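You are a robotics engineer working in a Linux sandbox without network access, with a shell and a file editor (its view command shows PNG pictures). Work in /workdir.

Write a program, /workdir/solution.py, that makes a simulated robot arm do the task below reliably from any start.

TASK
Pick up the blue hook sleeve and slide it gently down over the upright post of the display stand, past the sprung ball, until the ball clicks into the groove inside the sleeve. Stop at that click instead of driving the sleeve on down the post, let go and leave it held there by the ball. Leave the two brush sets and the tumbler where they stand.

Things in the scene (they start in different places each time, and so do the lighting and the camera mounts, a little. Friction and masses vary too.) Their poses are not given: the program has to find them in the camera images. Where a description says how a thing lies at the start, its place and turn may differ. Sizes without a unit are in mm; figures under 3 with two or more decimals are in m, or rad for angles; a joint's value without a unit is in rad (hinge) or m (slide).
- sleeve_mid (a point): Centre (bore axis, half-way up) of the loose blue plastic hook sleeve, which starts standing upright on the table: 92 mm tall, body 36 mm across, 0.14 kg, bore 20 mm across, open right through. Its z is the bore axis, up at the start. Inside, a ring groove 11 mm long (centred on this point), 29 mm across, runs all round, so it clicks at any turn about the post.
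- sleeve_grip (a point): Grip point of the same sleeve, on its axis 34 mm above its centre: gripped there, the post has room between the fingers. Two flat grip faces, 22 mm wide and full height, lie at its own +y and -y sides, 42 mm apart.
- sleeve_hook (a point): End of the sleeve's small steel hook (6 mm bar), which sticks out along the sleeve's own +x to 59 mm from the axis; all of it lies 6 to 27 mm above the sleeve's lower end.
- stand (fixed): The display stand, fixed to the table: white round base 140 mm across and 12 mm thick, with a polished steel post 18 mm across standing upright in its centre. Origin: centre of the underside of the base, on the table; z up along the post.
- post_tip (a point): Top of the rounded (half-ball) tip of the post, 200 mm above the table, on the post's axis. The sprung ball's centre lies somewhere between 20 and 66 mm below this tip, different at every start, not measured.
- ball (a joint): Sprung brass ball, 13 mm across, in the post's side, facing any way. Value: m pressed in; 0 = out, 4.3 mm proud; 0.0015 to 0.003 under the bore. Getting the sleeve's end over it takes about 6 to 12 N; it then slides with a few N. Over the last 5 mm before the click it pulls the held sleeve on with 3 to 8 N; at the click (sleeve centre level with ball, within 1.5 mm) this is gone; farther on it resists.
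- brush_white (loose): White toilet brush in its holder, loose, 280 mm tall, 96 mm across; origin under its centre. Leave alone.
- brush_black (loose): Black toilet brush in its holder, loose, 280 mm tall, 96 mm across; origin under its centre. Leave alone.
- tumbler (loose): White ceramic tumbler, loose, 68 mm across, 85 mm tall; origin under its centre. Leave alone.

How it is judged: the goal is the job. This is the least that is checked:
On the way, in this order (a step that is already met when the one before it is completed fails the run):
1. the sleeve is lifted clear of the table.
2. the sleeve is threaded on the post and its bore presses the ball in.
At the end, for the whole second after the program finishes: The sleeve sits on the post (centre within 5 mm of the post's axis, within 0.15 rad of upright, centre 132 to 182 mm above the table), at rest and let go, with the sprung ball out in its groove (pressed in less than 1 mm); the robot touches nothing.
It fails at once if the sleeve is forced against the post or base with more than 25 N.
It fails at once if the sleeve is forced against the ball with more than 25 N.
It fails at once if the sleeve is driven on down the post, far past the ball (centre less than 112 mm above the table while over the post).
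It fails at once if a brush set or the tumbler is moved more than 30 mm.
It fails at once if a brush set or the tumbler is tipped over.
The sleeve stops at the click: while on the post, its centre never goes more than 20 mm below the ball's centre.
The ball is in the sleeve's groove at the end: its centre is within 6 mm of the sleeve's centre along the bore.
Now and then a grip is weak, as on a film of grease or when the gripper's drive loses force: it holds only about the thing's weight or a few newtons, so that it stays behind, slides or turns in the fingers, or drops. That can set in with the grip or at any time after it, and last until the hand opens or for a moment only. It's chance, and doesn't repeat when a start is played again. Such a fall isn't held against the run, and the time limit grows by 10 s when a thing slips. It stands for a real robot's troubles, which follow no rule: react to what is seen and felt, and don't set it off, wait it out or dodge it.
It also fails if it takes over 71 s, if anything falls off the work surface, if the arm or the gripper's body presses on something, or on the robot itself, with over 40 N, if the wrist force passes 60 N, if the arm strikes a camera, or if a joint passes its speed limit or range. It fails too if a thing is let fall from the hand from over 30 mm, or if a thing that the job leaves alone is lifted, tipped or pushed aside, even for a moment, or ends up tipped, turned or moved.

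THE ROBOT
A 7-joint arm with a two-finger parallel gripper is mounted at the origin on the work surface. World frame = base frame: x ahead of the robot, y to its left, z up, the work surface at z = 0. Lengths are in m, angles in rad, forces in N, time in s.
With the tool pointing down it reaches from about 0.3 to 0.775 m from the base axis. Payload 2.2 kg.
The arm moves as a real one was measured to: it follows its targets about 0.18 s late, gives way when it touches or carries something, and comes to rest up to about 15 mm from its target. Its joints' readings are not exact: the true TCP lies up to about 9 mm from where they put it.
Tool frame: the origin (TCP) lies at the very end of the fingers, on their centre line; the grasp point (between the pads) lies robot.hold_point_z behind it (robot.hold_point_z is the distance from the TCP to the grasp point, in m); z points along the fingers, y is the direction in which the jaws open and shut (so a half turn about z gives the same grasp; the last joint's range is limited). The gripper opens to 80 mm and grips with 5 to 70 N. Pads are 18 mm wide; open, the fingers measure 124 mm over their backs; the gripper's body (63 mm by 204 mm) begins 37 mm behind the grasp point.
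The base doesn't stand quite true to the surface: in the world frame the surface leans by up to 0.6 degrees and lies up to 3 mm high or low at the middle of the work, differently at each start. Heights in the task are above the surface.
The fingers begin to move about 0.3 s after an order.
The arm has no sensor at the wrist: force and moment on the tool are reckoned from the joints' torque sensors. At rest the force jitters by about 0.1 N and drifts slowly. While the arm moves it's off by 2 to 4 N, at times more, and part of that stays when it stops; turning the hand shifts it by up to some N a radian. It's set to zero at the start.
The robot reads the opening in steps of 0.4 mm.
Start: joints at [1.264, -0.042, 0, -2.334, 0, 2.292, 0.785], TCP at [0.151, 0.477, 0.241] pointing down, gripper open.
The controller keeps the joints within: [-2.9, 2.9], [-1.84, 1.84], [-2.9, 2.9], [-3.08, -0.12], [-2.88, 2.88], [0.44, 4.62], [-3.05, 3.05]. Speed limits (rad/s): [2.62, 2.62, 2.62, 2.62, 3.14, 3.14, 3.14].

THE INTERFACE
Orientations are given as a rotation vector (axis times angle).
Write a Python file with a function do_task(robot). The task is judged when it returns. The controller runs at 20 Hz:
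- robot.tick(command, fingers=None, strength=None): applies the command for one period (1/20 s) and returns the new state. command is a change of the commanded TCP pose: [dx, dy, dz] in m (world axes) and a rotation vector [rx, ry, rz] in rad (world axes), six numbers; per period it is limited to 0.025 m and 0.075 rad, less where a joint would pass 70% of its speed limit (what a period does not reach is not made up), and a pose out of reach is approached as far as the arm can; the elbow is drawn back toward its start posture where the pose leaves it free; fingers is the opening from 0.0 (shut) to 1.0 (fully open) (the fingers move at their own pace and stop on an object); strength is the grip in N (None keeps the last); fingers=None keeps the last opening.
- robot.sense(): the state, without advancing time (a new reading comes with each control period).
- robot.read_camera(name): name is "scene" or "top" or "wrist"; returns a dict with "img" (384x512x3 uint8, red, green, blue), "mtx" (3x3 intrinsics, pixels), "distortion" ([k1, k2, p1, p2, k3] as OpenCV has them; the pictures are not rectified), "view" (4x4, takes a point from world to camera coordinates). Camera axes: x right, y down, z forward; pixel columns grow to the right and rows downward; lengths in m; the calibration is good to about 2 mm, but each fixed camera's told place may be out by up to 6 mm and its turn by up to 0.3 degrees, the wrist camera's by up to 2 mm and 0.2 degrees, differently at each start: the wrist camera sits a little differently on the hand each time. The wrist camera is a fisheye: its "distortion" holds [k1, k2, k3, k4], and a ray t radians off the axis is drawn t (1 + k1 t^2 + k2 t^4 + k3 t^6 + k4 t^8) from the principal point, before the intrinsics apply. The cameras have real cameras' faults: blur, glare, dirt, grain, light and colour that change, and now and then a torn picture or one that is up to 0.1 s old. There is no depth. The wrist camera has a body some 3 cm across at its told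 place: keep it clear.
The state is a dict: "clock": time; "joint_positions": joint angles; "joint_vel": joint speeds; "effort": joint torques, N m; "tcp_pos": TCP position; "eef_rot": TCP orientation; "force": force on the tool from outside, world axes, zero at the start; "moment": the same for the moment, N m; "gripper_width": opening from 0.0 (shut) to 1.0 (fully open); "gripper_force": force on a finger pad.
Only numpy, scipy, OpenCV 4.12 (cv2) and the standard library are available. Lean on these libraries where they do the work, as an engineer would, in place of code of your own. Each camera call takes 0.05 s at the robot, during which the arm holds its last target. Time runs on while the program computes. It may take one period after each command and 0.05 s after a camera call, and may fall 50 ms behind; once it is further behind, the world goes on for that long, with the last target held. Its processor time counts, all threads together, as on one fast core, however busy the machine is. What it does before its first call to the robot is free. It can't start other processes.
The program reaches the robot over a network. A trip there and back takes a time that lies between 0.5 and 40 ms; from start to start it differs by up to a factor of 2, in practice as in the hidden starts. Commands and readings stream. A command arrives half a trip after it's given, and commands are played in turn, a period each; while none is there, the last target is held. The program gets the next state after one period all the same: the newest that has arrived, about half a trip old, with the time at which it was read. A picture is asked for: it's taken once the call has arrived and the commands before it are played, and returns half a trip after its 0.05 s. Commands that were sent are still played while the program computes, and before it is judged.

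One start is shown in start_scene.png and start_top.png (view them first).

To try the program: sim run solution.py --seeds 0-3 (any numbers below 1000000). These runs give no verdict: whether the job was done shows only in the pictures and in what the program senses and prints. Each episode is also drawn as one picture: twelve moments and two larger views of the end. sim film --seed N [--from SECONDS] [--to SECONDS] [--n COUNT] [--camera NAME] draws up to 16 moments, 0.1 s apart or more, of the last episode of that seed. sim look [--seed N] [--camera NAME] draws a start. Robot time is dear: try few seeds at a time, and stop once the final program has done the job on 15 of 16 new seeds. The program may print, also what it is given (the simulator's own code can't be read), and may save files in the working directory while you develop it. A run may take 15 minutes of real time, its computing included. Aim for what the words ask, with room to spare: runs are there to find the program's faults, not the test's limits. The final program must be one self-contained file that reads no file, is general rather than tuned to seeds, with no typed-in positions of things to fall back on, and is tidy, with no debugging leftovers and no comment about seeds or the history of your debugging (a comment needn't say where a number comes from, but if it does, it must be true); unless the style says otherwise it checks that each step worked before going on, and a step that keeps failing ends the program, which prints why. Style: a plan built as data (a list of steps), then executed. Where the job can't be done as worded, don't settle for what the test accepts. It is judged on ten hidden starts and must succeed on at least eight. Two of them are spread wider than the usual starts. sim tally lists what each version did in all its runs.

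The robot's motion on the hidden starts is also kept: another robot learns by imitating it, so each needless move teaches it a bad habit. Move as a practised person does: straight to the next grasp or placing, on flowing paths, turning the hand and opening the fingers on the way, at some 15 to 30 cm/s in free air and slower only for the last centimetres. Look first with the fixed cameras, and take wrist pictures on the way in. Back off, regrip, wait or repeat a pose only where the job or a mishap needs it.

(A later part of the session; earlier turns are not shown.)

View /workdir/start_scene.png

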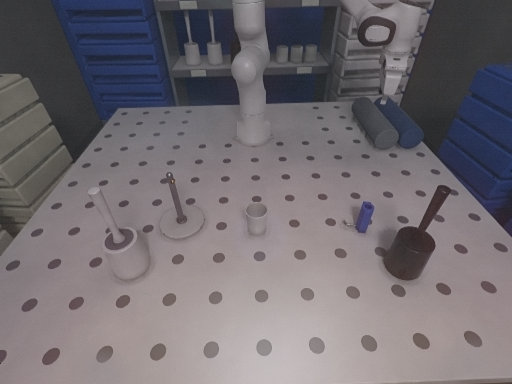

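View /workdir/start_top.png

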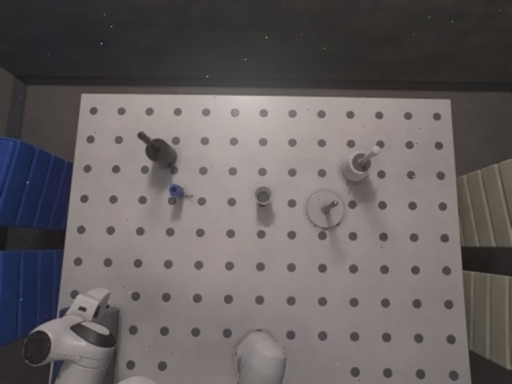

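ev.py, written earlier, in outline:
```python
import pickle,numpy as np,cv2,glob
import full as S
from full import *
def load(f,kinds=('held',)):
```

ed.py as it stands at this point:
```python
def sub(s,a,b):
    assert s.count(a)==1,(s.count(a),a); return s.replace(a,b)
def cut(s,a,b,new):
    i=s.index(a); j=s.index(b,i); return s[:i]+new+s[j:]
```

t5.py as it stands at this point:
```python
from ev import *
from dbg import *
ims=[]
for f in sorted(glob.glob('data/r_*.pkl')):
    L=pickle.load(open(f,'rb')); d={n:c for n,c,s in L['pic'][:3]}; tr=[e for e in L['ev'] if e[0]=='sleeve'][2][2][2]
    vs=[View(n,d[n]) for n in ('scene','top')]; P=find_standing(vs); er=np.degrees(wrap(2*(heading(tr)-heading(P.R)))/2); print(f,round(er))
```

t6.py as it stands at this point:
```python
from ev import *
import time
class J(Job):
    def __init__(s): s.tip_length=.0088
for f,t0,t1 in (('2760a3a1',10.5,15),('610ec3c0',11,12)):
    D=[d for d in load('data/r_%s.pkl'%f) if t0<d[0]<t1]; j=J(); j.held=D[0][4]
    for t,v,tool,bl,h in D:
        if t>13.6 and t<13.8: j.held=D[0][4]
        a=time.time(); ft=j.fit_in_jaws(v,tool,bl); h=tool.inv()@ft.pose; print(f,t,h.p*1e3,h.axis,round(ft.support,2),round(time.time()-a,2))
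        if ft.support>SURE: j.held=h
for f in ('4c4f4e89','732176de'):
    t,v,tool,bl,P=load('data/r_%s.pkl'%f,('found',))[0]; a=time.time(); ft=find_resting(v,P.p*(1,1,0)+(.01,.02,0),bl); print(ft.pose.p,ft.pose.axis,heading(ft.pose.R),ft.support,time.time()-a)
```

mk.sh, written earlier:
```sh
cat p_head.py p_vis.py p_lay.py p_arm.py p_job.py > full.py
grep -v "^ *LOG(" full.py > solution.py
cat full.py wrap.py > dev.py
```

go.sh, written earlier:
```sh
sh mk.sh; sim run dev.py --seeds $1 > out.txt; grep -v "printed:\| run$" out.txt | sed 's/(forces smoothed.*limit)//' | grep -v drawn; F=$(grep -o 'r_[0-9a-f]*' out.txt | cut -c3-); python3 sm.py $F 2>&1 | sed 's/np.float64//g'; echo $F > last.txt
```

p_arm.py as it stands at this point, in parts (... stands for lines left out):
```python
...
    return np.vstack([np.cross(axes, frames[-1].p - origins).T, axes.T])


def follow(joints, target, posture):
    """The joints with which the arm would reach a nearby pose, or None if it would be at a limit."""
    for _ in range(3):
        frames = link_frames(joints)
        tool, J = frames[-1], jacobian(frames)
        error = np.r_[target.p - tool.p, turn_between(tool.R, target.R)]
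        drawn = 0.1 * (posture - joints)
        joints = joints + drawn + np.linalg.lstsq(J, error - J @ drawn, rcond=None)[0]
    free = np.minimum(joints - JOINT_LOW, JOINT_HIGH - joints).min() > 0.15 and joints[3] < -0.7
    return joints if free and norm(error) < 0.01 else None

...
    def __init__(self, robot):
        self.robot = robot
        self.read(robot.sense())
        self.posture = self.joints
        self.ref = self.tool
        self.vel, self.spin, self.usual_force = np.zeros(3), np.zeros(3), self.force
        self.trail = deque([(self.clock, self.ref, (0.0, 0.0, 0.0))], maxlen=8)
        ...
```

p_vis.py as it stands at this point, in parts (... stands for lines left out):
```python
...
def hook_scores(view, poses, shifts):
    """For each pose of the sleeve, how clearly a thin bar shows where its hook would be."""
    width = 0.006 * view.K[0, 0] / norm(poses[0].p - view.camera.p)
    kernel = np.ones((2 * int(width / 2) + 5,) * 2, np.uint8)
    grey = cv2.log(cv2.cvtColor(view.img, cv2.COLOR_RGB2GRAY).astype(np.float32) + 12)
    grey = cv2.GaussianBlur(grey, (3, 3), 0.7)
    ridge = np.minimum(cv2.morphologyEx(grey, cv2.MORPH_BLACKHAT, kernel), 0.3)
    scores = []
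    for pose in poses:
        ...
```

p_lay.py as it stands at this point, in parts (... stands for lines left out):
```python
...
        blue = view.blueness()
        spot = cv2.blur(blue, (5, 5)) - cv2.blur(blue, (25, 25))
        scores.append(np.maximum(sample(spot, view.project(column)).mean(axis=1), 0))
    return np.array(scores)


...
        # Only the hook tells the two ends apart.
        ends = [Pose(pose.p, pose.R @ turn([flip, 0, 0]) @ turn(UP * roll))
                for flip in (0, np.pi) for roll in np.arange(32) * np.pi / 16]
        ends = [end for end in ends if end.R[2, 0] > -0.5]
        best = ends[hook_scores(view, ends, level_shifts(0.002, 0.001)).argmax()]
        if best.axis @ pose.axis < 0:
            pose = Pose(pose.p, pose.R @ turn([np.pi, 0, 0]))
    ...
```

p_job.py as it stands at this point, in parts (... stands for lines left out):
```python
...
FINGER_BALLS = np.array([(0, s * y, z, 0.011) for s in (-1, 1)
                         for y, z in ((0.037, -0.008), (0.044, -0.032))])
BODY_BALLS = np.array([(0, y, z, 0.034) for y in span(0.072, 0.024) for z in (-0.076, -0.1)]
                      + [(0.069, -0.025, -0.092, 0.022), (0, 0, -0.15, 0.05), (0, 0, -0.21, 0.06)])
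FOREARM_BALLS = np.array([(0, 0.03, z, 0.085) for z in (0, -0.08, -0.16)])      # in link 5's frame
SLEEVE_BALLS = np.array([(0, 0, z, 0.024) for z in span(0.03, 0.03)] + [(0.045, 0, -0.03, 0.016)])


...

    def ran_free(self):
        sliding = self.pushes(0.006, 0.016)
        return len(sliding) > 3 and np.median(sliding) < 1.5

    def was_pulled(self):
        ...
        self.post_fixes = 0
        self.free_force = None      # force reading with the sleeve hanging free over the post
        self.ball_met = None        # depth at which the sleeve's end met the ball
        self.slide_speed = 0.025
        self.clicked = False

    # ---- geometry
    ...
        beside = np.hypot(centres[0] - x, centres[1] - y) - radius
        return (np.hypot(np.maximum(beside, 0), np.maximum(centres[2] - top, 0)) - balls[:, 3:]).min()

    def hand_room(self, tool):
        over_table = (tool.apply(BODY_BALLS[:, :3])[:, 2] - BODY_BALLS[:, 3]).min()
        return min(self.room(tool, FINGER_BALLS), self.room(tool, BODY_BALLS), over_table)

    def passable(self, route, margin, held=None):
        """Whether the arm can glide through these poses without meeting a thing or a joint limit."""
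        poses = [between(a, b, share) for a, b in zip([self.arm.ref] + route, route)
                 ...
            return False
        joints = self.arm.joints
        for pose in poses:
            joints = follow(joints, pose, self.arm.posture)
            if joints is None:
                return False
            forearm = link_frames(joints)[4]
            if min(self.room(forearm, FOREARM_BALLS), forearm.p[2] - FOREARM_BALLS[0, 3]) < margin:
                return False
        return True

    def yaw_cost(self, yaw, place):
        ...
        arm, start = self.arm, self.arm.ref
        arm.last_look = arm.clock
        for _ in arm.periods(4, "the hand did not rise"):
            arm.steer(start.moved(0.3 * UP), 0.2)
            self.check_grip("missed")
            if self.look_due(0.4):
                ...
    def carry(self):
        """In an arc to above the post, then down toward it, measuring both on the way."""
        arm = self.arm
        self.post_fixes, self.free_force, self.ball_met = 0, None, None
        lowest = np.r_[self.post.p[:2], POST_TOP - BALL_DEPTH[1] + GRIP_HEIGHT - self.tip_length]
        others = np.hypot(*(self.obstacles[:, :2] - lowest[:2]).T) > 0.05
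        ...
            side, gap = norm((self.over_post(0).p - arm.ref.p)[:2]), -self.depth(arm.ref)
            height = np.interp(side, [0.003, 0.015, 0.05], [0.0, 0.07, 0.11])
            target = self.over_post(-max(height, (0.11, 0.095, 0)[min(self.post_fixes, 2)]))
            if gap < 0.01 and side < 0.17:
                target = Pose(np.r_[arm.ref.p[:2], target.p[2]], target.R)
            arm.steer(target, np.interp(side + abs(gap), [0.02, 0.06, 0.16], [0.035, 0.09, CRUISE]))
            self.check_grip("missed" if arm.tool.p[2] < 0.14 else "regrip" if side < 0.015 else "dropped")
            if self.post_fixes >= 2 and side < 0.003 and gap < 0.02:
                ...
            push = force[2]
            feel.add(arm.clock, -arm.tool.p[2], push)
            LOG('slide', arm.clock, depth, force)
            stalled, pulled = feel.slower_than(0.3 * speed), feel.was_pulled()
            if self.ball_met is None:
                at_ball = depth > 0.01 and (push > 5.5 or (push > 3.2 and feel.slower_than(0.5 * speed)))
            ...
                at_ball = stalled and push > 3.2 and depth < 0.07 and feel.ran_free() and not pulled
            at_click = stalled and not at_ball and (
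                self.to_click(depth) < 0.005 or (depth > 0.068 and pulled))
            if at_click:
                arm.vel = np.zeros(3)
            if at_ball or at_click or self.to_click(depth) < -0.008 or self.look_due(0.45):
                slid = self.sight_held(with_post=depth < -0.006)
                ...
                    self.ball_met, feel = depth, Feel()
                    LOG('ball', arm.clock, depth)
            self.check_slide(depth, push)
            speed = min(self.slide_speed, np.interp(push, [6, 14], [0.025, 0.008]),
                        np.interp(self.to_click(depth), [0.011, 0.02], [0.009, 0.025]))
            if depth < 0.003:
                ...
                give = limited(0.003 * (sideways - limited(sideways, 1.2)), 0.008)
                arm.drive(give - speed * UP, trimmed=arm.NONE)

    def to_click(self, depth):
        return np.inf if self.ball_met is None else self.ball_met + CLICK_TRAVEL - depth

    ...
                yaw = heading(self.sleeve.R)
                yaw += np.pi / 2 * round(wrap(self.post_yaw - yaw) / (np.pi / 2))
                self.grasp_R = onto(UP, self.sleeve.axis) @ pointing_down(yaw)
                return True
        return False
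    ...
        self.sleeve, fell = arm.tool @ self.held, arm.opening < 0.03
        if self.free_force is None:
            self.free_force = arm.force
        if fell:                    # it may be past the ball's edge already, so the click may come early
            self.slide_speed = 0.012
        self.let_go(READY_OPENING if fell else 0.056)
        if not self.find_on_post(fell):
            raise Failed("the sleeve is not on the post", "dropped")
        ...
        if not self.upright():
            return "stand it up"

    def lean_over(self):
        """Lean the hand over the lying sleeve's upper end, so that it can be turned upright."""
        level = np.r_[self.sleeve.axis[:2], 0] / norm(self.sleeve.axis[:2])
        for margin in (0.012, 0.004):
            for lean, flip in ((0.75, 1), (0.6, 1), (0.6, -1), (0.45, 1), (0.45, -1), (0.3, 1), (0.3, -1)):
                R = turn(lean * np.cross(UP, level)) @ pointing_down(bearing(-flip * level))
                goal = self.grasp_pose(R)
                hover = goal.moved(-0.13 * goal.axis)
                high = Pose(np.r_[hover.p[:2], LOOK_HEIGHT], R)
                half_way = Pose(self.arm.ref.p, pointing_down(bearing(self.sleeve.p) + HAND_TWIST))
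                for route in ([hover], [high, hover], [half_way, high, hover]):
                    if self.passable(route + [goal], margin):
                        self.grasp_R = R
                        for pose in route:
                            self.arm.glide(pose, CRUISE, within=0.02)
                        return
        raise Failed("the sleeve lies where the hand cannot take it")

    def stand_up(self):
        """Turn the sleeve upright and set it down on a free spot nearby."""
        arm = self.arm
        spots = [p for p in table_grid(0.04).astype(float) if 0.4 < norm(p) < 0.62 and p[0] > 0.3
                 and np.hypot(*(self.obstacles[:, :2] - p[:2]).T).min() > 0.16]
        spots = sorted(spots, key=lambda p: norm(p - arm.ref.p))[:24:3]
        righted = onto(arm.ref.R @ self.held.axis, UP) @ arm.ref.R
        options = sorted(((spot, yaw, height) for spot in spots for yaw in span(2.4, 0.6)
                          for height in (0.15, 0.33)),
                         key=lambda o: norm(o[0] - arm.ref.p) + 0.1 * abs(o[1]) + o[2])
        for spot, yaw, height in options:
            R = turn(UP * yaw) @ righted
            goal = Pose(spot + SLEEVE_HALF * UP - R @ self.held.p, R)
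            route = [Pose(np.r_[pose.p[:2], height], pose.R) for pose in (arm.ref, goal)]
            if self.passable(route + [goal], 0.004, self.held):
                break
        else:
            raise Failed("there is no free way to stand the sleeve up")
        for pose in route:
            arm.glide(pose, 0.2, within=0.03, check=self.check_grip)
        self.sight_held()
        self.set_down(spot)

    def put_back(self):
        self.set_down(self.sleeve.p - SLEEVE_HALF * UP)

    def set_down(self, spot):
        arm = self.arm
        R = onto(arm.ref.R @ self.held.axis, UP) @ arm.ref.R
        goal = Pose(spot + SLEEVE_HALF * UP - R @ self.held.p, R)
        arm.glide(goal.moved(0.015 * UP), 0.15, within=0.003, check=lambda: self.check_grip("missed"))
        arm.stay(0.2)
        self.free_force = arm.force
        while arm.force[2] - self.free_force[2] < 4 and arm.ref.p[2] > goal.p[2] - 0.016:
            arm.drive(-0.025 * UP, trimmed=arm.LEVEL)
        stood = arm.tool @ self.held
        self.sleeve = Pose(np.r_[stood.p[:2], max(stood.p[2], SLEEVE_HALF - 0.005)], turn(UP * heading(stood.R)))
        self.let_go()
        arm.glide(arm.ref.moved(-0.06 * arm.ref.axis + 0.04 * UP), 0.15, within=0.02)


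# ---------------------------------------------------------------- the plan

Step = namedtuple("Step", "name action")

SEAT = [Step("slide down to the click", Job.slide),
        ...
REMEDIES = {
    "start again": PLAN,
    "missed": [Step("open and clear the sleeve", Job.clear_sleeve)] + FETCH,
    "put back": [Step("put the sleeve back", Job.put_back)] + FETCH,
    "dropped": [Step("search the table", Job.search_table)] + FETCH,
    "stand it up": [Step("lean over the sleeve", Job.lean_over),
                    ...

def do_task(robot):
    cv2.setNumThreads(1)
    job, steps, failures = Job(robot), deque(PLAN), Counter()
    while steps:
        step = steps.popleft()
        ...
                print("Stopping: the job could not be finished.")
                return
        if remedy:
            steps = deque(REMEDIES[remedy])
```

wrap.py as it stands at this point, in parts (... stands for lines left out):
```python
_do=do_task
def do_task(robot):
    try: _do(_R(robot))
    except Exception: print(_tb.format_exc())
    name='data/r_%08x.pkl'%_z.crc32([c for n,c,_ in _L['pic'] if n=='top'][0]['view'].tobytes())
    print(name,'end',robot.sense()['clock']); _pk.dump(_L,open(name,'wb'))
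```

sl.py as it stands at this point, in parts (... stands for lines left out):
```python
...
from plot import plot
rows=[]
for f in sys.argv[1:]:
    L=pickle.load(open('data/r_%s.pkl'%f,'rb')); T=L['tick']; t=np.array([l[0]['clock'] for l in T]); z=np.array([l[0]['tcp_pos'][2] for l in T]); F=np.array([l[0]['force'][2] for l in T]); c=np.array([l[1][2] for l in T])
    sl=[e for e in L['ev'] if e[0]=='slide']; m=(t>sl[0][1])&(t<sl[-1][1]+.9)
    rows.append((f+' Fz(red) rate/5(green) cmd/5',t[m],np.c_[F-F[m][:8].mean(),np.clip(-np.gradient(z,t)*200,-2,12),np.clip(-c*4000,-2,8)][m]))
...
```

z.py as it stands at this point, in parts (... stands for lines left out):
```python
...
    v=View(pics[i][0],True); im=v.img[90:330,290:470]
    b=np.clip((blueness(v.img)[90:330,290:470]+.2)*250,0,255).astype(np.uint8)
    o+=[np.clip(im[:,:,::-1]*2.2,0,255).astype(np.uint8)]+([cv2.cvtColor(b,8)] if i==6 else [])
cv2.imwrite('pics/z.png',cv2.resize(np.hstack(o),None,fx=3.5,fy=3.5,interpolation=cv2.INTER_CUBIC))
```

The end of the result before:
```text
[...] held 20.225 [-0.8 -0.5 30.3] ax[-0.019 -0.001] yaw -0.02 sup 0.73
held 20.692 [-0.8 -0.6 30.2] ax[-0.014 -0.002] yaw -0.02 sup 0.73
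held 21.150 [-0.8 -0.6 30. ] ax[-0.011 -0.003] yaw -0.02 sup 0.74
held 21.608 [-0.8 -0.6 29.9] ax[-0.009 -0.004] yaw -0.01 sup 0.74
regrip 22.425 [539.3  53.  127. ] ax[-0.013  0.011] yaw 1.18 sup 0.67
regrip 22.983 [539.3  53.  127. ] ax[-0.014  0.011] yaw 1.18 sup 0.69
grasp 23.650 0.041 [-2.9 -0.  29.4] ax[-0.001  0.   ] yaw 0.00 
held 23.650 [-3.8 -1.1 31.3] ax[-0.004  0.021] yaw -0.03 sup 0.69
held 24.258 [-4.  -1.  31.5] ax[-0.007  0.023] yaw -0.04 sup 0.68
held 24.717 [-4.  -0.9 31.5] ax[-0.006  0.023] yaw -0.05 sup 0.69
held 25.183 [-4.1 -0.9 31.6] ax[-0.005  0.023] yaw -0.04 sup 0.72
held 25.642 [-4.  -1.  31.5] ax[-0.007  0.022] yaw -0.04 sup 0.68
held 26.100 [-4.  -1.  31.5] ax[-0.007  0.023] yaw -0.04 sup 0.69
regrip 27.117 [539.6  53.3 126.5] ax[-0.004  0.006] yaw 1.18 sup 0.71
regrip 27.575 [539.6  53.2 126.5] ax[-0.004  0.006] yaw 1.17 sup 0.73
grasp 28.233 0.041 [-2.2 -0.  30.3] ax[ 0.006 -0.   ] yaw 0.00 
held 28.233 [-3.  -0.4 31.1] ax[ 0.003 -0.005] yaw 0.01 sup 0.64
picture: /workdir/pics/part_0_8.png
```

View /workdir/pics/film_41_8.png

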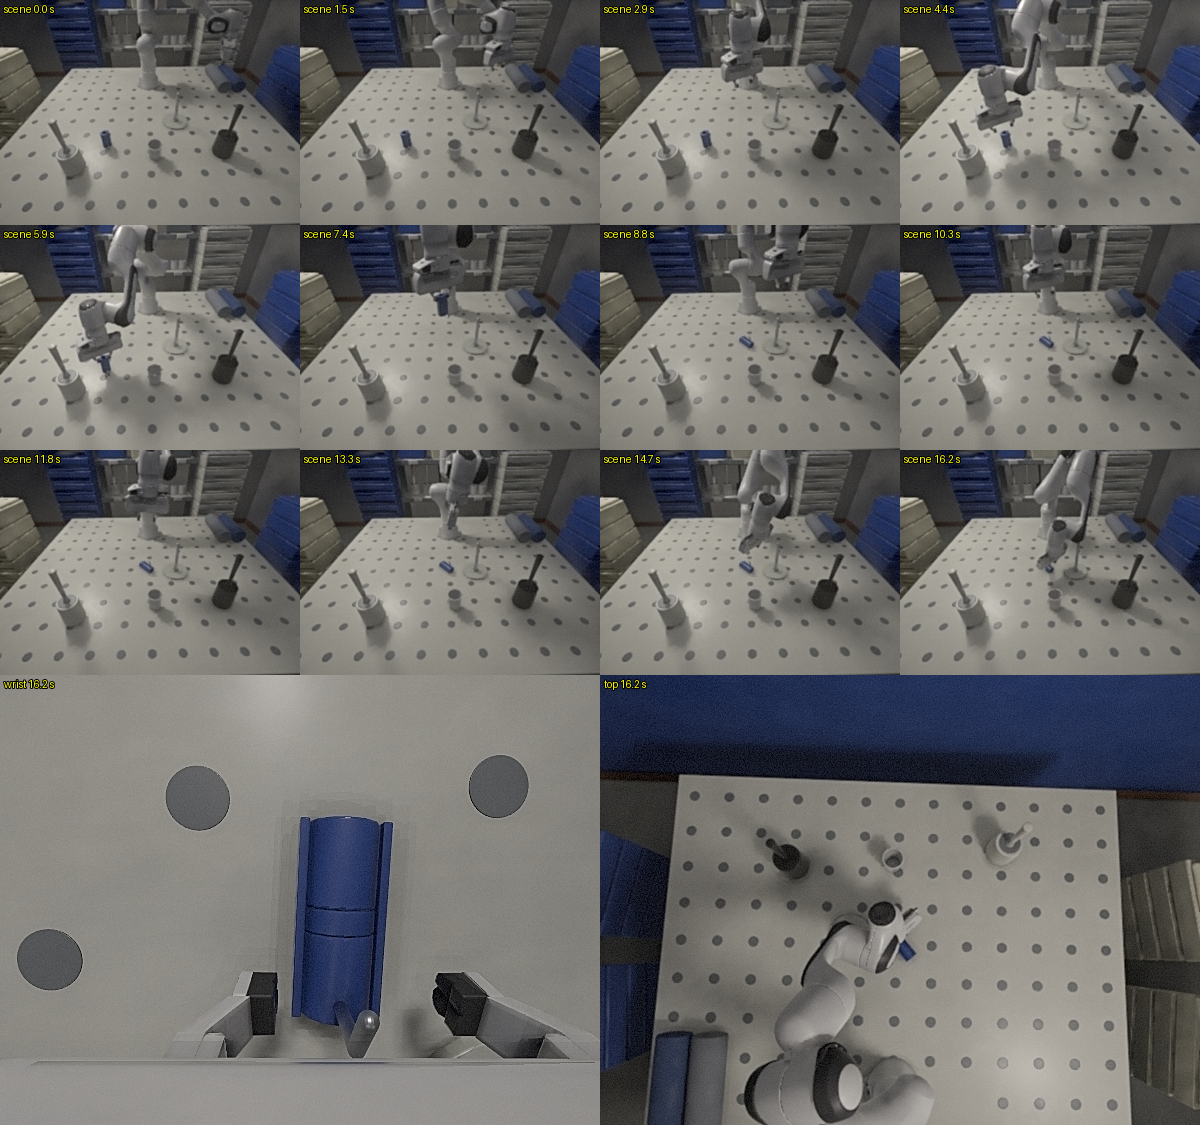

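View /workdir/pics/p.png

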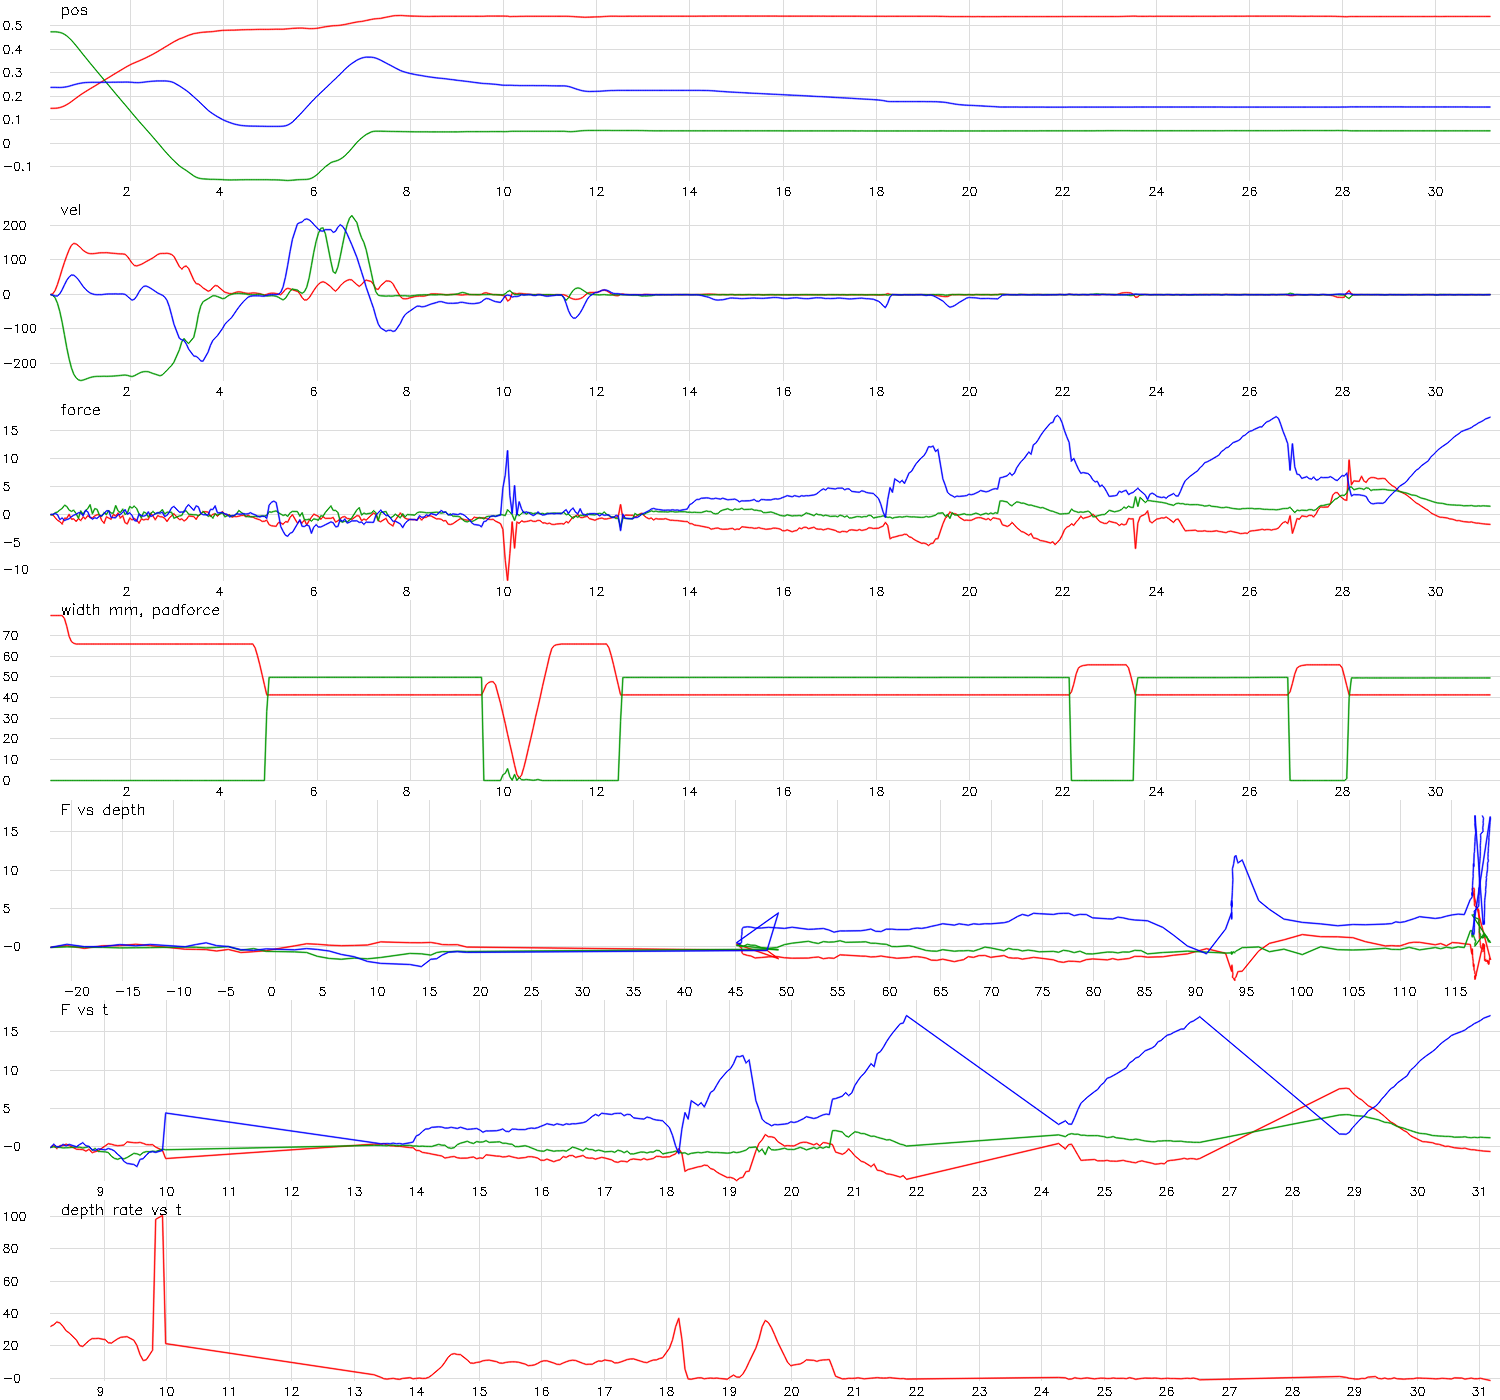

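```bash
cd /workdir; cat > t7.py <<'E'
from ev import *
T=pickle.load(open('data/r_732176de.pkl','rb'))['tick']; q0=T[0][0]['joint_positions']
for g in (0,.005,.02,.05,.1,.2):
    q=q0.copy(); err=[]
    for l in T[:480]:
        s=l[0]; tg=Pose(s['tcp_pos'],turn(s['eef_rot'])); fr=link_frames(q); J=jacobian(fr); e=np.r_[tg.p-fr[-1].p,turn_between(fr[-1].R,tg.R)]
        d=g*(q0-q); q=q+d+np.linalg.lstsq(J,e-J@d,rcond=None)[0]; err.append(np.abs(q-s['joint_positions']).max())
    print(g,np.max(err),np.mean(err))
print(np.array([l[0]['joint_positions'] for l in T[:480:30]]))
E
python3 t7.py
```

```text
0 0.41358674500334897 0.15634492452267015
0.005 0.4917177133197924 0.2335584166620512
0.02 0.6153529891401353 0.2995842239024025
0.05 0.6125282509513893 0.32271497195853355
0.1 0.6995124084054247 0.3302710656827782
0.2 0.7574427157864012 0.33409118225985684
[[ 1.264 -0.041  0.    -2.337  0.     2.292  0.785]
 [ 0.876  0.173 -0.222 -2.161  0.035  2.325  1.339]
 [ 0.739  0.461 -0.102 -2.131  0.098  2.589  1.18 ]
 [ 0.596 -0.083 -0.145 -2.211 -0.001  2.11   1.088]
 [ 0.248 -0.39  -0.263 -2.297 -0.106  1.903  0.667]
 [ 0.425 -0.186  0.122 -2.307  0.013  2.116  1.136]
 [ 0.599  0.234  0.131 -2.121 -0.346  2.023  0.531]
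 [ 0.736  0.564 -0.065 -2.146 -0.669  2.282  0.23 ]
 [ 0.826  0.411 -0.146 -2.183 -0.601  2.202  0.162]
 [ 0.316  0.164  0.003 -2.418  1.104  2.306 -1.552]
 [ 0.113  0.446  0.136 -2.293  1.301  2.183 -1.86 ]
 [ 0.029  0.491  0.228 -2.277  1.291  2.236 -1.88 ]
 [ 0.118 -0.068  0.307 -2.505  0.961  2.555 -0.582]
 [ 0.332  0.323  0.158 -2.369 -0.104  2.679  1.181]
 [ 0.383  0.064  0.102 -2.352 -0.02   2.405  1.12 ]
 [ 0.04  -0.398 -0.271 -2.308 -0.1    1.917  0.433]]
```

```bash
cd /workdir; sed -i 's/d=g\*(q0-q)/d=g*(q0-q)*W/; s/^for g in .*/for W,g in [(np.array(w),g) for w in ([0,0,1,0,0,0,0],[0,1,1,1,0,0,0]) for g in (.02,.05,.1,.2,.4,.8)]:/; s/print(g,/print(W,g,/; $d' t7.py; python3 t7.py
```

```text
[0 0 1 0 0 0 0] 0.02 0.24530377279194768 0.08375467802636179
[0 0 1 0 0 0 0] 0.05 0.25034933058687864 0.07699217961918947
[0 0 1 0 0 0 0] 0.1 0.27354191101693714 0.10438070486843487
[0 0 1 0 0 0 0] 0.2 0.2826697381418738 0.12969572900129292
[0 0 1 0 0 0 0] 0.4 0.31877892067041436 0.14452044516980636
[0 0 1 0 0 0 0] 0.8 0.3388521256269392 0.1512548718312196
[0 1 1 1 0 0 0] 0.02 0.2429573981075163 0.08225085409340195
[0 1 1 1 0 0 0] 0.05 0.2582323663119329 0.07837043528893832
[0 1 1 1 0 0 0] 0.1 0.2709090495483999 0.10624328518885379
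[0 1 1 1 0 0 0] 0.2 0.28128151835639115 0.13032408146712604
[0 1 1 1 0 0 0] 0.4 0.3178730431373338 0.14398952976353102
[0 1 1 1 0 0 0] 0.8 0.3384351608600855 0.15021175235069
```

```bash
cd /workdir; python3 - <<'E'
from ed import *
s=open('p_arm.py').read()
s=sub(s,"def follow(joints, target, posture):","def follow(joints, target):")
s=sub(s,"drawn = 0.1 * (posture - joints)","drawn = -0.06 * joints * (np.arange(7) == 2)        # the elbow is drawn back upright")
s=sub(s,"        self.posture = self.joints\n","")
s=s.replace("JOINT_HIGH - joints).min() > 0.15","JOINT_HIGH - joints).min() > 0.2")
open('p_arm.py','w').write(s)

s=open('p_vis.py').read()
s=cut(s,"    ridge = np.minimum(","    return np.array(scores)","""    dark, pale = (np.minimum(cv2.morphologyEx(image, cv2.MORPH_BLACKHAT, kernel), 0.3)
                  for image in (grey, view.blueness()))
    scores = []
    for pose in poses:
        # The bar is dark against the table, and short of blue against the sleeve.
        eye = pose.inv().apply(view.camera.p)
        seen = ~hidden(HOOK, eye, lambda q: in_sleeve(q, 0.003))
        on_sleeve = hidden(HOOK, 2 * HOOK - eye, lambda q: in_sleeve(q, -0.002))
        pixels = view.project(pose.apply(HOOK) + shifts[:, None])
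        bar = np.where(on_sleeve, sample(pale, pixels), sample(dark, pixels))
        scores.append((bar * seen).mean(axis=1).max())
""")
s=sub(s,"2 * int(width / 2) + 5","2 * int(0.75 * width) + 3")
open('p_vis.py','w').write(s)
s=open('p_lay.py').read()
s=sub(s,"""        ends = [end for end in ends if end.R[2, 0] > -0.5]
""","""        ends = [end for end in ends if end.R[2, 0] > -0.5 and abs(end.R[:, 0] @ pose.R[:, 0]) > 0.9]
""")
open('p_lay.py','w').write(s)

s=open('p_job.py').read()
s=cut(s,"FOREARM_BALLS =","SLEEVE_BALLS =","""FOREARM_BALLS = np.array([(0, 0, 0, 0.065), (0, 0.08, 0, 0.058), (0, 0.08, -0.07, 0.045),
                          (0, 0.05, -0.14, 0.05), (0, 0, -0.22, 0.065)])       # in link 5's frame
""")
s=sub(s,"(0, 0, -0.15, 0.05), (0, 0, -0.21, 0.06)])","(0, 0, -0.14, 0.062), (0, 0, -0.2, 0.062),\n                         (0, 0, -0.25, 0.055)])")
s=cut(s,"            joints = follow(","        return True","""            joints = follow(joints, pose)
            if joints is None or self.clearance(link_frames(joints)[4], FOREARM_BALLS) < 0.035:
                return False
""")
s=cut(s,"    def hand_room(","    def passable",'''    def clearance(self, pose, balls):
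        """The same, counting the table too."""
        return min(self.room(pose, balls), (pose.apply(balls[:, :3])[:, 2] - balls[:, 3]).min())

    def hand_room(self, tool):
        return min(self.room(tool, FINGER_BALLS), self.clearance(tool, BODY_BALLS))

''')
s=cut(s,"            if gap < 0.01 and side < 0.17:","            arm.steer(target, np.interp(side + abs","""            if side > 0.05:         # keep the hook away from the post until it is above the tip
                target = target.moved(limited((arm.ref.p - target.p) * (1, 1, 0),
                                              np.interp(gap, [0.0, 0.03], [0.09, 0])))
""")
s=sub(s,"arm.steer(start.moved(0.3 * UP), 0.2)","arm.steer(start.moved(0.3 * UP), 0.24)")
s=sub(s,"        self.slide_speed = 0.025\n","        self.fell_on = False        # it fell onto the post, so it may be past the ball's edge unfelt\n")
s=cut(s,"        if fell:                    # it may","        self.let_go(READY","        self.fell_on |= fell\n")
s=sub(s,"min(self.slide_speed,","min(0.012 if self.fell_on else 0.025,")
s=sub(s,"self.post_fixes, self.free_force, self.ball_met = 0, None, None","self.post_fixes, self.free_force, self.ball_met, self.fell_on = 0, None, None, False")
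s=cut(s,"            stalled, pulled = feel","            if at_click:\n","            at_ball, at_click = self.judge(feel, speed, depth, push)\n")
s=sub(s,"    def to_click(self",'''    def judge(self, feel, speed, depth, push):
        """Whether the sleeve's end has just met the ball, and whether the ball has just clicked in."""
        stalled = feel.slower_than(0.3 * speed)
        if stalled and feel.was_pulled() and depth > (0.063 if self.fell_on else 0.07):
            return False, True
        if self.ball_met is None:
            slowed = push > 3.2 and feel.slower_than(0.5 * speed)
            return 0.01 < depth < 0.07 and (slowed or push > 5.5), False
        if stalled and push > 3.2 and depth < 0.07 and feel.ran_free():
            return True, False      # what was taken for the ball before was only a rub
        return False, stalled and self.to_click(depth) < 0.005

    def to_click(self''')
s=sub(s,"return len(sliding) > 3 and np.median(sliding) < 1.5","return len(sliding) > 3 and np.median(sliding) < 1.5 and not self.was_pulled()")
s=cut(s,"    def lean_over(self):","\n\n# ------",'''    def lean_over(self):
        """Lean the hand over the lying sleeve's upper end, as far as there is room for."""
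        level = np.r_[self.sleeve.axis[:2], 0] / norm(self.sleeve.axis[:2])
        half_way = Pose(self.arm.ref.p, pointing_down(bearing(self.sleeve.p) + HAND_TWIST))
        for margin, lean, flip in [(m, lean, flip) for m in (0.015, 0.004)
                                   for lean in (0.75, 0.55, 0.35, 0, -0.3, -0.6) for flip in (1, -1)]:
            R = turn(lean * np.cross(UP, level)) @ pointing_down(bearing(-flip * level))
            goal = self.grasp_pose(R)
            hover = goal.moved(-0.13 * goal.axis)
            high = Pose(np.r_[hover.p[:2], LOOK_HEIGHT], R)
            for route in ([hover], [high, hover], [half_way, high, hover]):
                if self.passable(route + [goal], margin):
                    self.grasp_R = R
                    for pose in route:
                        self.arm.glide(pose, CRUISE, within=0.02)
                    return
        raise Failed("the sleeve lies where the hand cannot take it")

    def stand_up(self):
        """Stand the sleeve on a free spot; if the grasp does not allow that, lay it there for a better one."""
        arm = self.arm
        spots = [p for p in table_grid(0.04).astype(float) if 0.42 < norm(p) < 0.6 and p[0] > 0.3
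                 and np.hypot(*(self.obstacles[:, :2] - p[:2]).T).min() > 0.17]
        spots = sorted(spots, key=lambda p: norm(p - arm.ref.p))[:30:5]
        lying = arm.ref @ self.held
        options = []
        for spot in spots:
            if arm.ref.axis @ lying.axis < -0.3:
                options += [(abs(yaw), Pose(spot + SLEEVE_HALF * UP, turn(UP * yaw) @ onto(lying.axis, UP) @ lying.R))
                            for yaw in span(2.4, 0.6)]
            inward = wrap(bearing(-spot) - bearing(lying.axis))
            options += [(20 + abs(yaw), Pose(spot + FLAT_OUT * UP, turn(UP * (inward + yaw)) @ lying.R))
                        for yaw in span(1.0, 0.5)]
        for _, goal, height in sorted(
                ((0.1 * cost + norm(pose.p - lying.p) + height, pose @ self.held.inv(), height)
                 for cost, pose in options for height in (0.15, 0.33)), key=lambda option: option[0]):
            route = [Pose(np.r_[pose.p[:2], height], pose.R) for pose in (arm.ref, goal)]
            if self.passable(route + [goal], 0.004, self.held):
                break
        else:
            raise Failed("there is no free way to stand the sleeve up")
        self.sleeve = goal @ self.held
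        for pose in route:
            arm.glide(pose, 0.2, within=0.03, check=self.check_grip)
        self.sight_held()
        self.set_down()
        return None if self.upright() else "dropped"

    def set_down(self):
        """Lower the held sleeve to its place on the table, let go and draw back."""
        arm = self.arm
        R = onto(arm.ref.R @ self.held.axis, self.sleeve.axis) @ arm.ref.R
        goal = Pose(self.sleeve.p - R @ self.held.p, R)
        arm.glide(goal.moved(0.015 * UP), 0.15, within=0.003, check=lambda: self.check_grip("missed"))
        arm.stay(0.2)
        self.free_force = arm.force
        while arm.force[2] - self.free_force[2] < 4 and arm.ref.p[2] > goal.p[2] - 0.016:
            arm.drive(-0.025 * UP, trimmed=arm.LEVEL)
        self.sleeve = Pose(self.sleeve.p, (arm.tool @ self.held).R)
        self.let_go()
        arm.glide(arm.ref.moved(-0.06 * arm.ref.axis + 0.04 * UP), 0.15, within=0.02)
''')
s=s.replace("Job.put_back","Job.set_down")
s=cut(s,"    job, steps, failures","XXX" if 0 else "            steps = deque(REMEDIES",'''    job, steps, setbacks = Job(robot), deque(PLAN), Counter()
    while steps:
        step = steps.popleft()
        try:
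            remedy = step.action(job)
        except Failed as failure:
            print(f"{job.arm.clock:.1f} s, '{step.name}': {failure}.")
            remedy = failure.remedy
            if remedy is None:
                print("Stopping: there is no remedy for that.")
                return
        if remedy:
            setbacks[step.name] += 1
            if setbacks[step.name] >= TRIES:
                print(f"Stopping: '{step.name}' keeps failing.")
                return
''').replace("TRIES = 4","TRIES = 5")
open('p_job.py','w').write(s)
s=open('wrap.py').read()
s=s.replace("except Exception: print","except BaseException: print").replace("robot.sense()['clock']); _pk","_L['tick'][-1][0]['clock']); _pk")
open('wrap.py','w').write(s)
E
sh mk.sh; python3 t5.py | awk '{printf $2" "}';  python3 t6.py | tail -1
echo '{"59f50d63":["drop","t",1.7],"5e858f2a":["drop","depth",0.005],"40c066b6":["drop","t",1.4],"d51c450b":["drop","t",1.6],"2350e331":["drop","t",2.0]}' > faults.json; sh go.sh 4,8,10,11,12; grep drawn out.txt
```

```text
-11 5 -9 -8 5 -3 0 -3 10 -7 2 -6 -3 [0.432 0.224 0.024] [-0.206  0.978 -0.032] 0.20876088087678896 0.8175675675675675 0.4716818332672119
seed 4: ran (34.98 s, 0.41 s of it while the program computed)
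  peaks : {'wrist_N': 6.09, 'joint_speed': 0.7}
    FAULT ['drop', 't', 1.6] 7.075
    8.0 s, 'carry to the post': the sleeve slipped out of the fingers.
    Done: the sleeve hangs on the ball, its centre 42 mm below the post's tip.
    data/r_d51c450b.pkl end 33.6167
seed 8: ran (35.63 s, 0.37 s of it while the program computed)
  peaks : {'wrist_N': 6.49, 'joint_speed': 0.62}
    FAULT ['drop', 't', 1.7] 7.175
    8.1 s, 'carry to the post': the sleeve slipped out of the fingers.
    Done: the sleeve hangs on the ball, its centre 55 mm below the post's tip.
    data/r_59f50d63.pkl end 34.2667
seed 10: ran (21.12 s, 0.1 s of it while the program computed)
  peaks : {'wrist_N': 16.8, 'joint_speed': 0.29}
    FAULT ['drop', 'depth', 0.005] 9.1083
    10.0 s, 'slide down to the click': the sleeve slipped out of the fingers.
    Done: the sleeve hangs on the ball, its centre 49 mm below the post's tip.
    data/r_5e858f2a.pkl end 19.7583
seed 11: ran (19.92 s)
  peaks : {'wrist_N': 5.74, 'joint_speed': 0.47}
    5.8 s, 'lift': the sleeve is sliding out of the fingers.
    6.0 s, 'put the sleeve back': the sleeve slipped out of the fingers.
    FAULT ['drop', 't', 1.4] 6.825
    Done: the sleeve hangs on the ball, its centre 42 mm below the post's tip.
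    data/r_40c066b6.pkl end 18.5667
seed 12: ran (33.3 s, 0.29 s of it while the program computed)
  peaks : {'wrist_N': 9.99, 'joint_speed': 0.71}
    FAULT ['drop', 't', 2.0] 5.6333
    6.5 s, 'carry to the post': the sleeve slipped out of the fingers.
    Done: the sleeve hangs on the ball, its centre 39 mm below the post's tip.
    data/r_2350e331.pkl end 31.9417
d51c450b t grasp 5.5 slide 27.4 | held [-2.2  1.3 26.8] z 2.8..29.2 | minsup 0.69 0.69 0.83 | pre 0.2 max 5.2 ball [(37.0)] travel/push [(51.3, 1.8)]
59f50d63 t grasp 5.5 slide 27.5 | held [ 0.8  0.2 28.3] z 1.7..29.0 | minsup 0.47 0.11 0.86 | pre 0.4 max 7.7 ball [(47.1)] travel/push [(51.1, 0.3)]
5e858f2a t grasp 5.1 slide 8.1 | held [-1.2 -0.6 26.6] z 25.2..54.5 | minsup 0.78 0.72 0.78 | pre 0.7 max 5.7 ball [(47.1)] travel/push [(46.8, 4.2)]
40c066b6 t grasp 5.4 slide 12.2 | held [-0.5  1.1 28.6] z 28.1..55.2 | minsup 0.72 0.68 0.71 | pre 0.8 max 8.2 ball [(36.3)] travel/push [(51.0, 2.6)]
2350e331 t grasp 3.6 slide 25.6 | held [-0.6  0.1 27.2] z 1.9..28.1 | minsup 0.52 0.38 0.91 | pre 0.4 max 10.2 ball [(31.4)] travel/push [(51.8, 1.0)]
seed 4 drawn, picture: /workdir/pics/film_46_4.png
seed 8 drawn, picture: /workdir/pics/film_46_8.png
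seed 10 drawn, picture: /workdir/pics/film_46_10.png
seed 11 drawn, picture: /workdir/pics/film_46_11.png
seed 12 drawn, picture: /workdir/pics/film_46_12.png
```

View /workdir/pics/film_46_8.png

View /workdir/pics/film_46_12.png

```bash
cd /workdir; python3 - <<'E'
import pickle,numpy as np,cv2
np.set_printoptions(precision=2,suppress=True,linewidth=150)
for f in ('d51c450b','2350e331'):
    T=pickle.load(open('data/r_%s.pkl'%f,'rb'))['tick']; v=np.array([l[0]['joint_vel'] for l in T])/([2.62]*4+[3.14]*3); i=np.abs(v).max(1).argmax()
    print(f,T[i][0]['clock'],v[i],T[i][0]['joint_positions'])
E
python3 an.py data/r_40c066b6.pkl | sed -n 5,16p; python3 an.py data/r_5e858f2a.pkl >/dev/null
python3 -c "
import cv2,numpy as np
cv2.imwrite('pics/z.png',np.hstack([cv2.imread('pics/film_46_%d.png'%i)[675:,:600] for i in (4,10,11)]))"
```

View /workdir/pics/z.png

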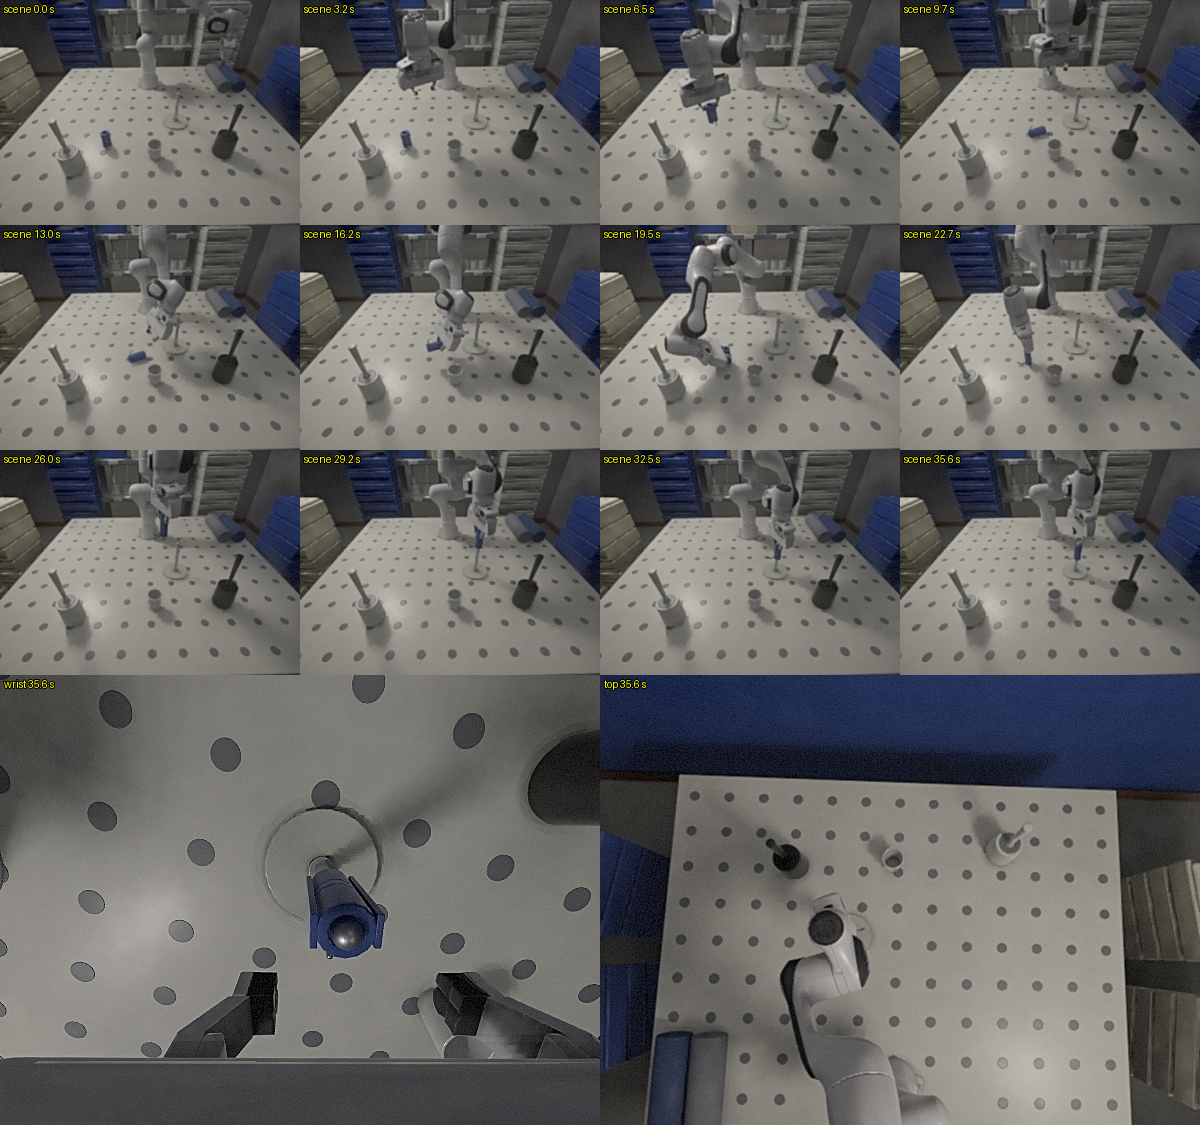

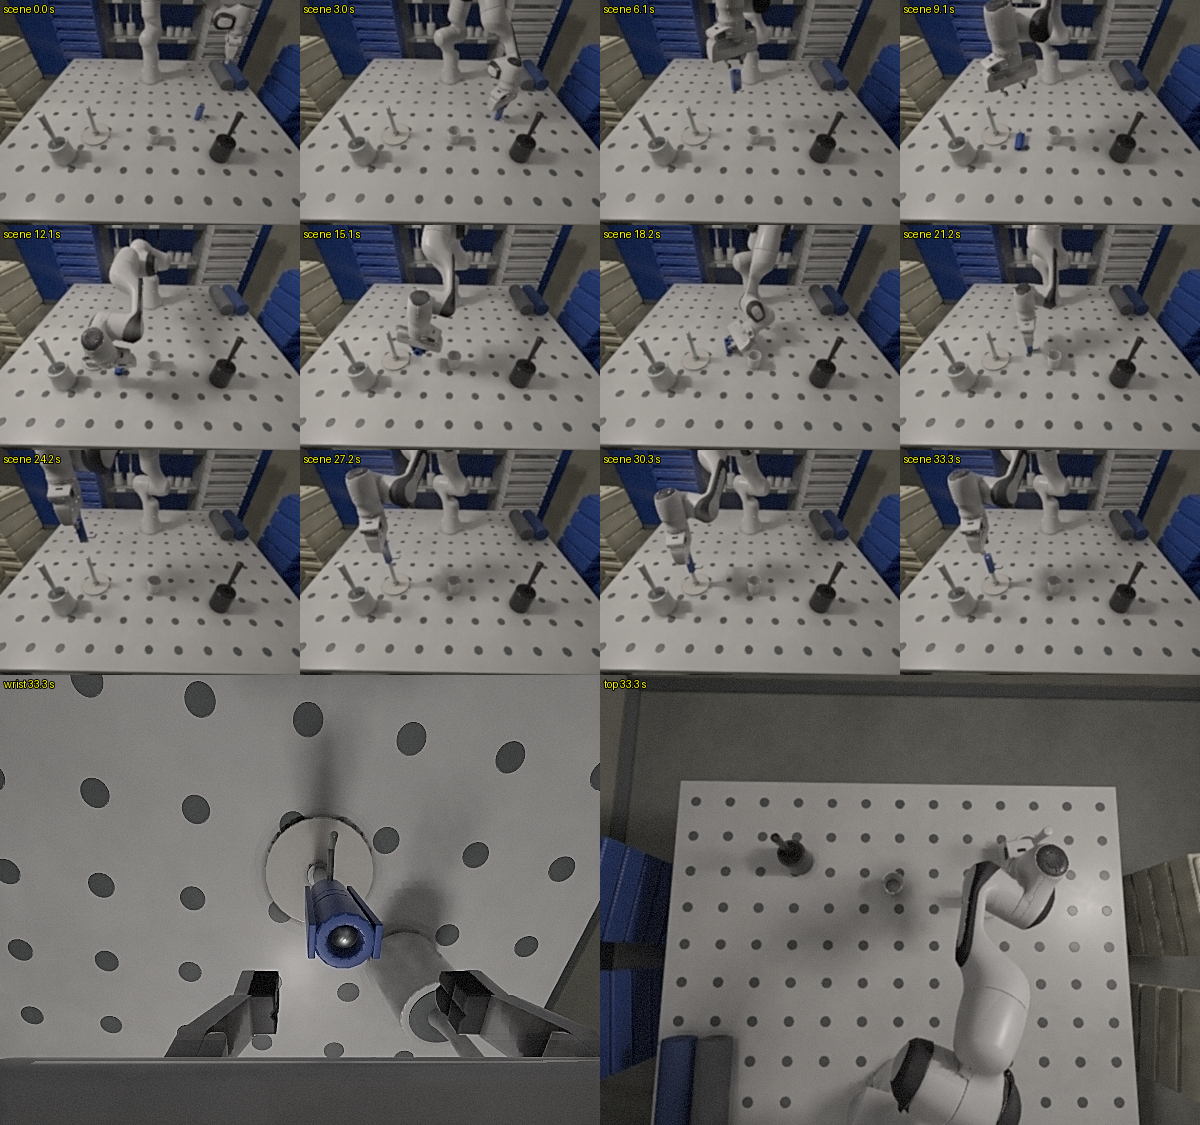

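```text
d51c450b 16.625 [-0.34 -0.03  0.35 -0.1   0.7   0.09 -0.69] [-0.48  0.33  0.25 -2.23  0.76  2.73 -0.74]
2350e331 15.5833 [ 0.34 -0.05 -0.34 -0.18 -0.5   0.13  0.71] [ 0.2   0.38 -0.4  -2.18 -0.71  2.72 -1.34]
sleeve 4.192 [ 582.9 -221.1   44.8] ax[-0.008  0.024] yaw -0.85 sup 0.81
grasp 5.400 0.041 [ 1.  -0.  26.4] ax[0.023 0.   ] yaw 3.14 
held 5.850 [ 5.2  1.5 55.2] ax[0.004 0.023] yaw 3.09 sup 0.73
sleeve 6.617 [ 586.4 -221.1   41.4] ax[-0.011  0.018] yaw -0.80 sup 0.80
sleeve 6.925 [ 586.3 -220.9   41.8] ax[-0.011  0.018] yaw -0.80 sup 0.82
sleeve 7.242 [ 586.4 -220.3   43.5] ax[-0.012  0.018] yaw -0.81 sup 0.80
grasp 8.650 0.041 [-0.9  0.  29.6] ax[0.021 0.   ] yaw 3.14 
held 9.050 [-0.8  1.3 29.3] ax[0.019 0.002] yaw 3.13 sup 0.68
held 9.758 [-0.6  1.1 28.7] ax[0.021 0.003] yaw -3.14 sup 0.75
held 10.467 [-0.7  1.2 29. ] ax[0.02  0.003] yaw -3.14 sup 0.72
held 10.775 [-0.5  1.  28.5] ax[0.02  0.003] yaw -3.13 sup 0.70
post 10.775 [439.5  71.8 191.3] ax[-0.014  0.023] yaw 0.00 sup 0.71 -0.101
```

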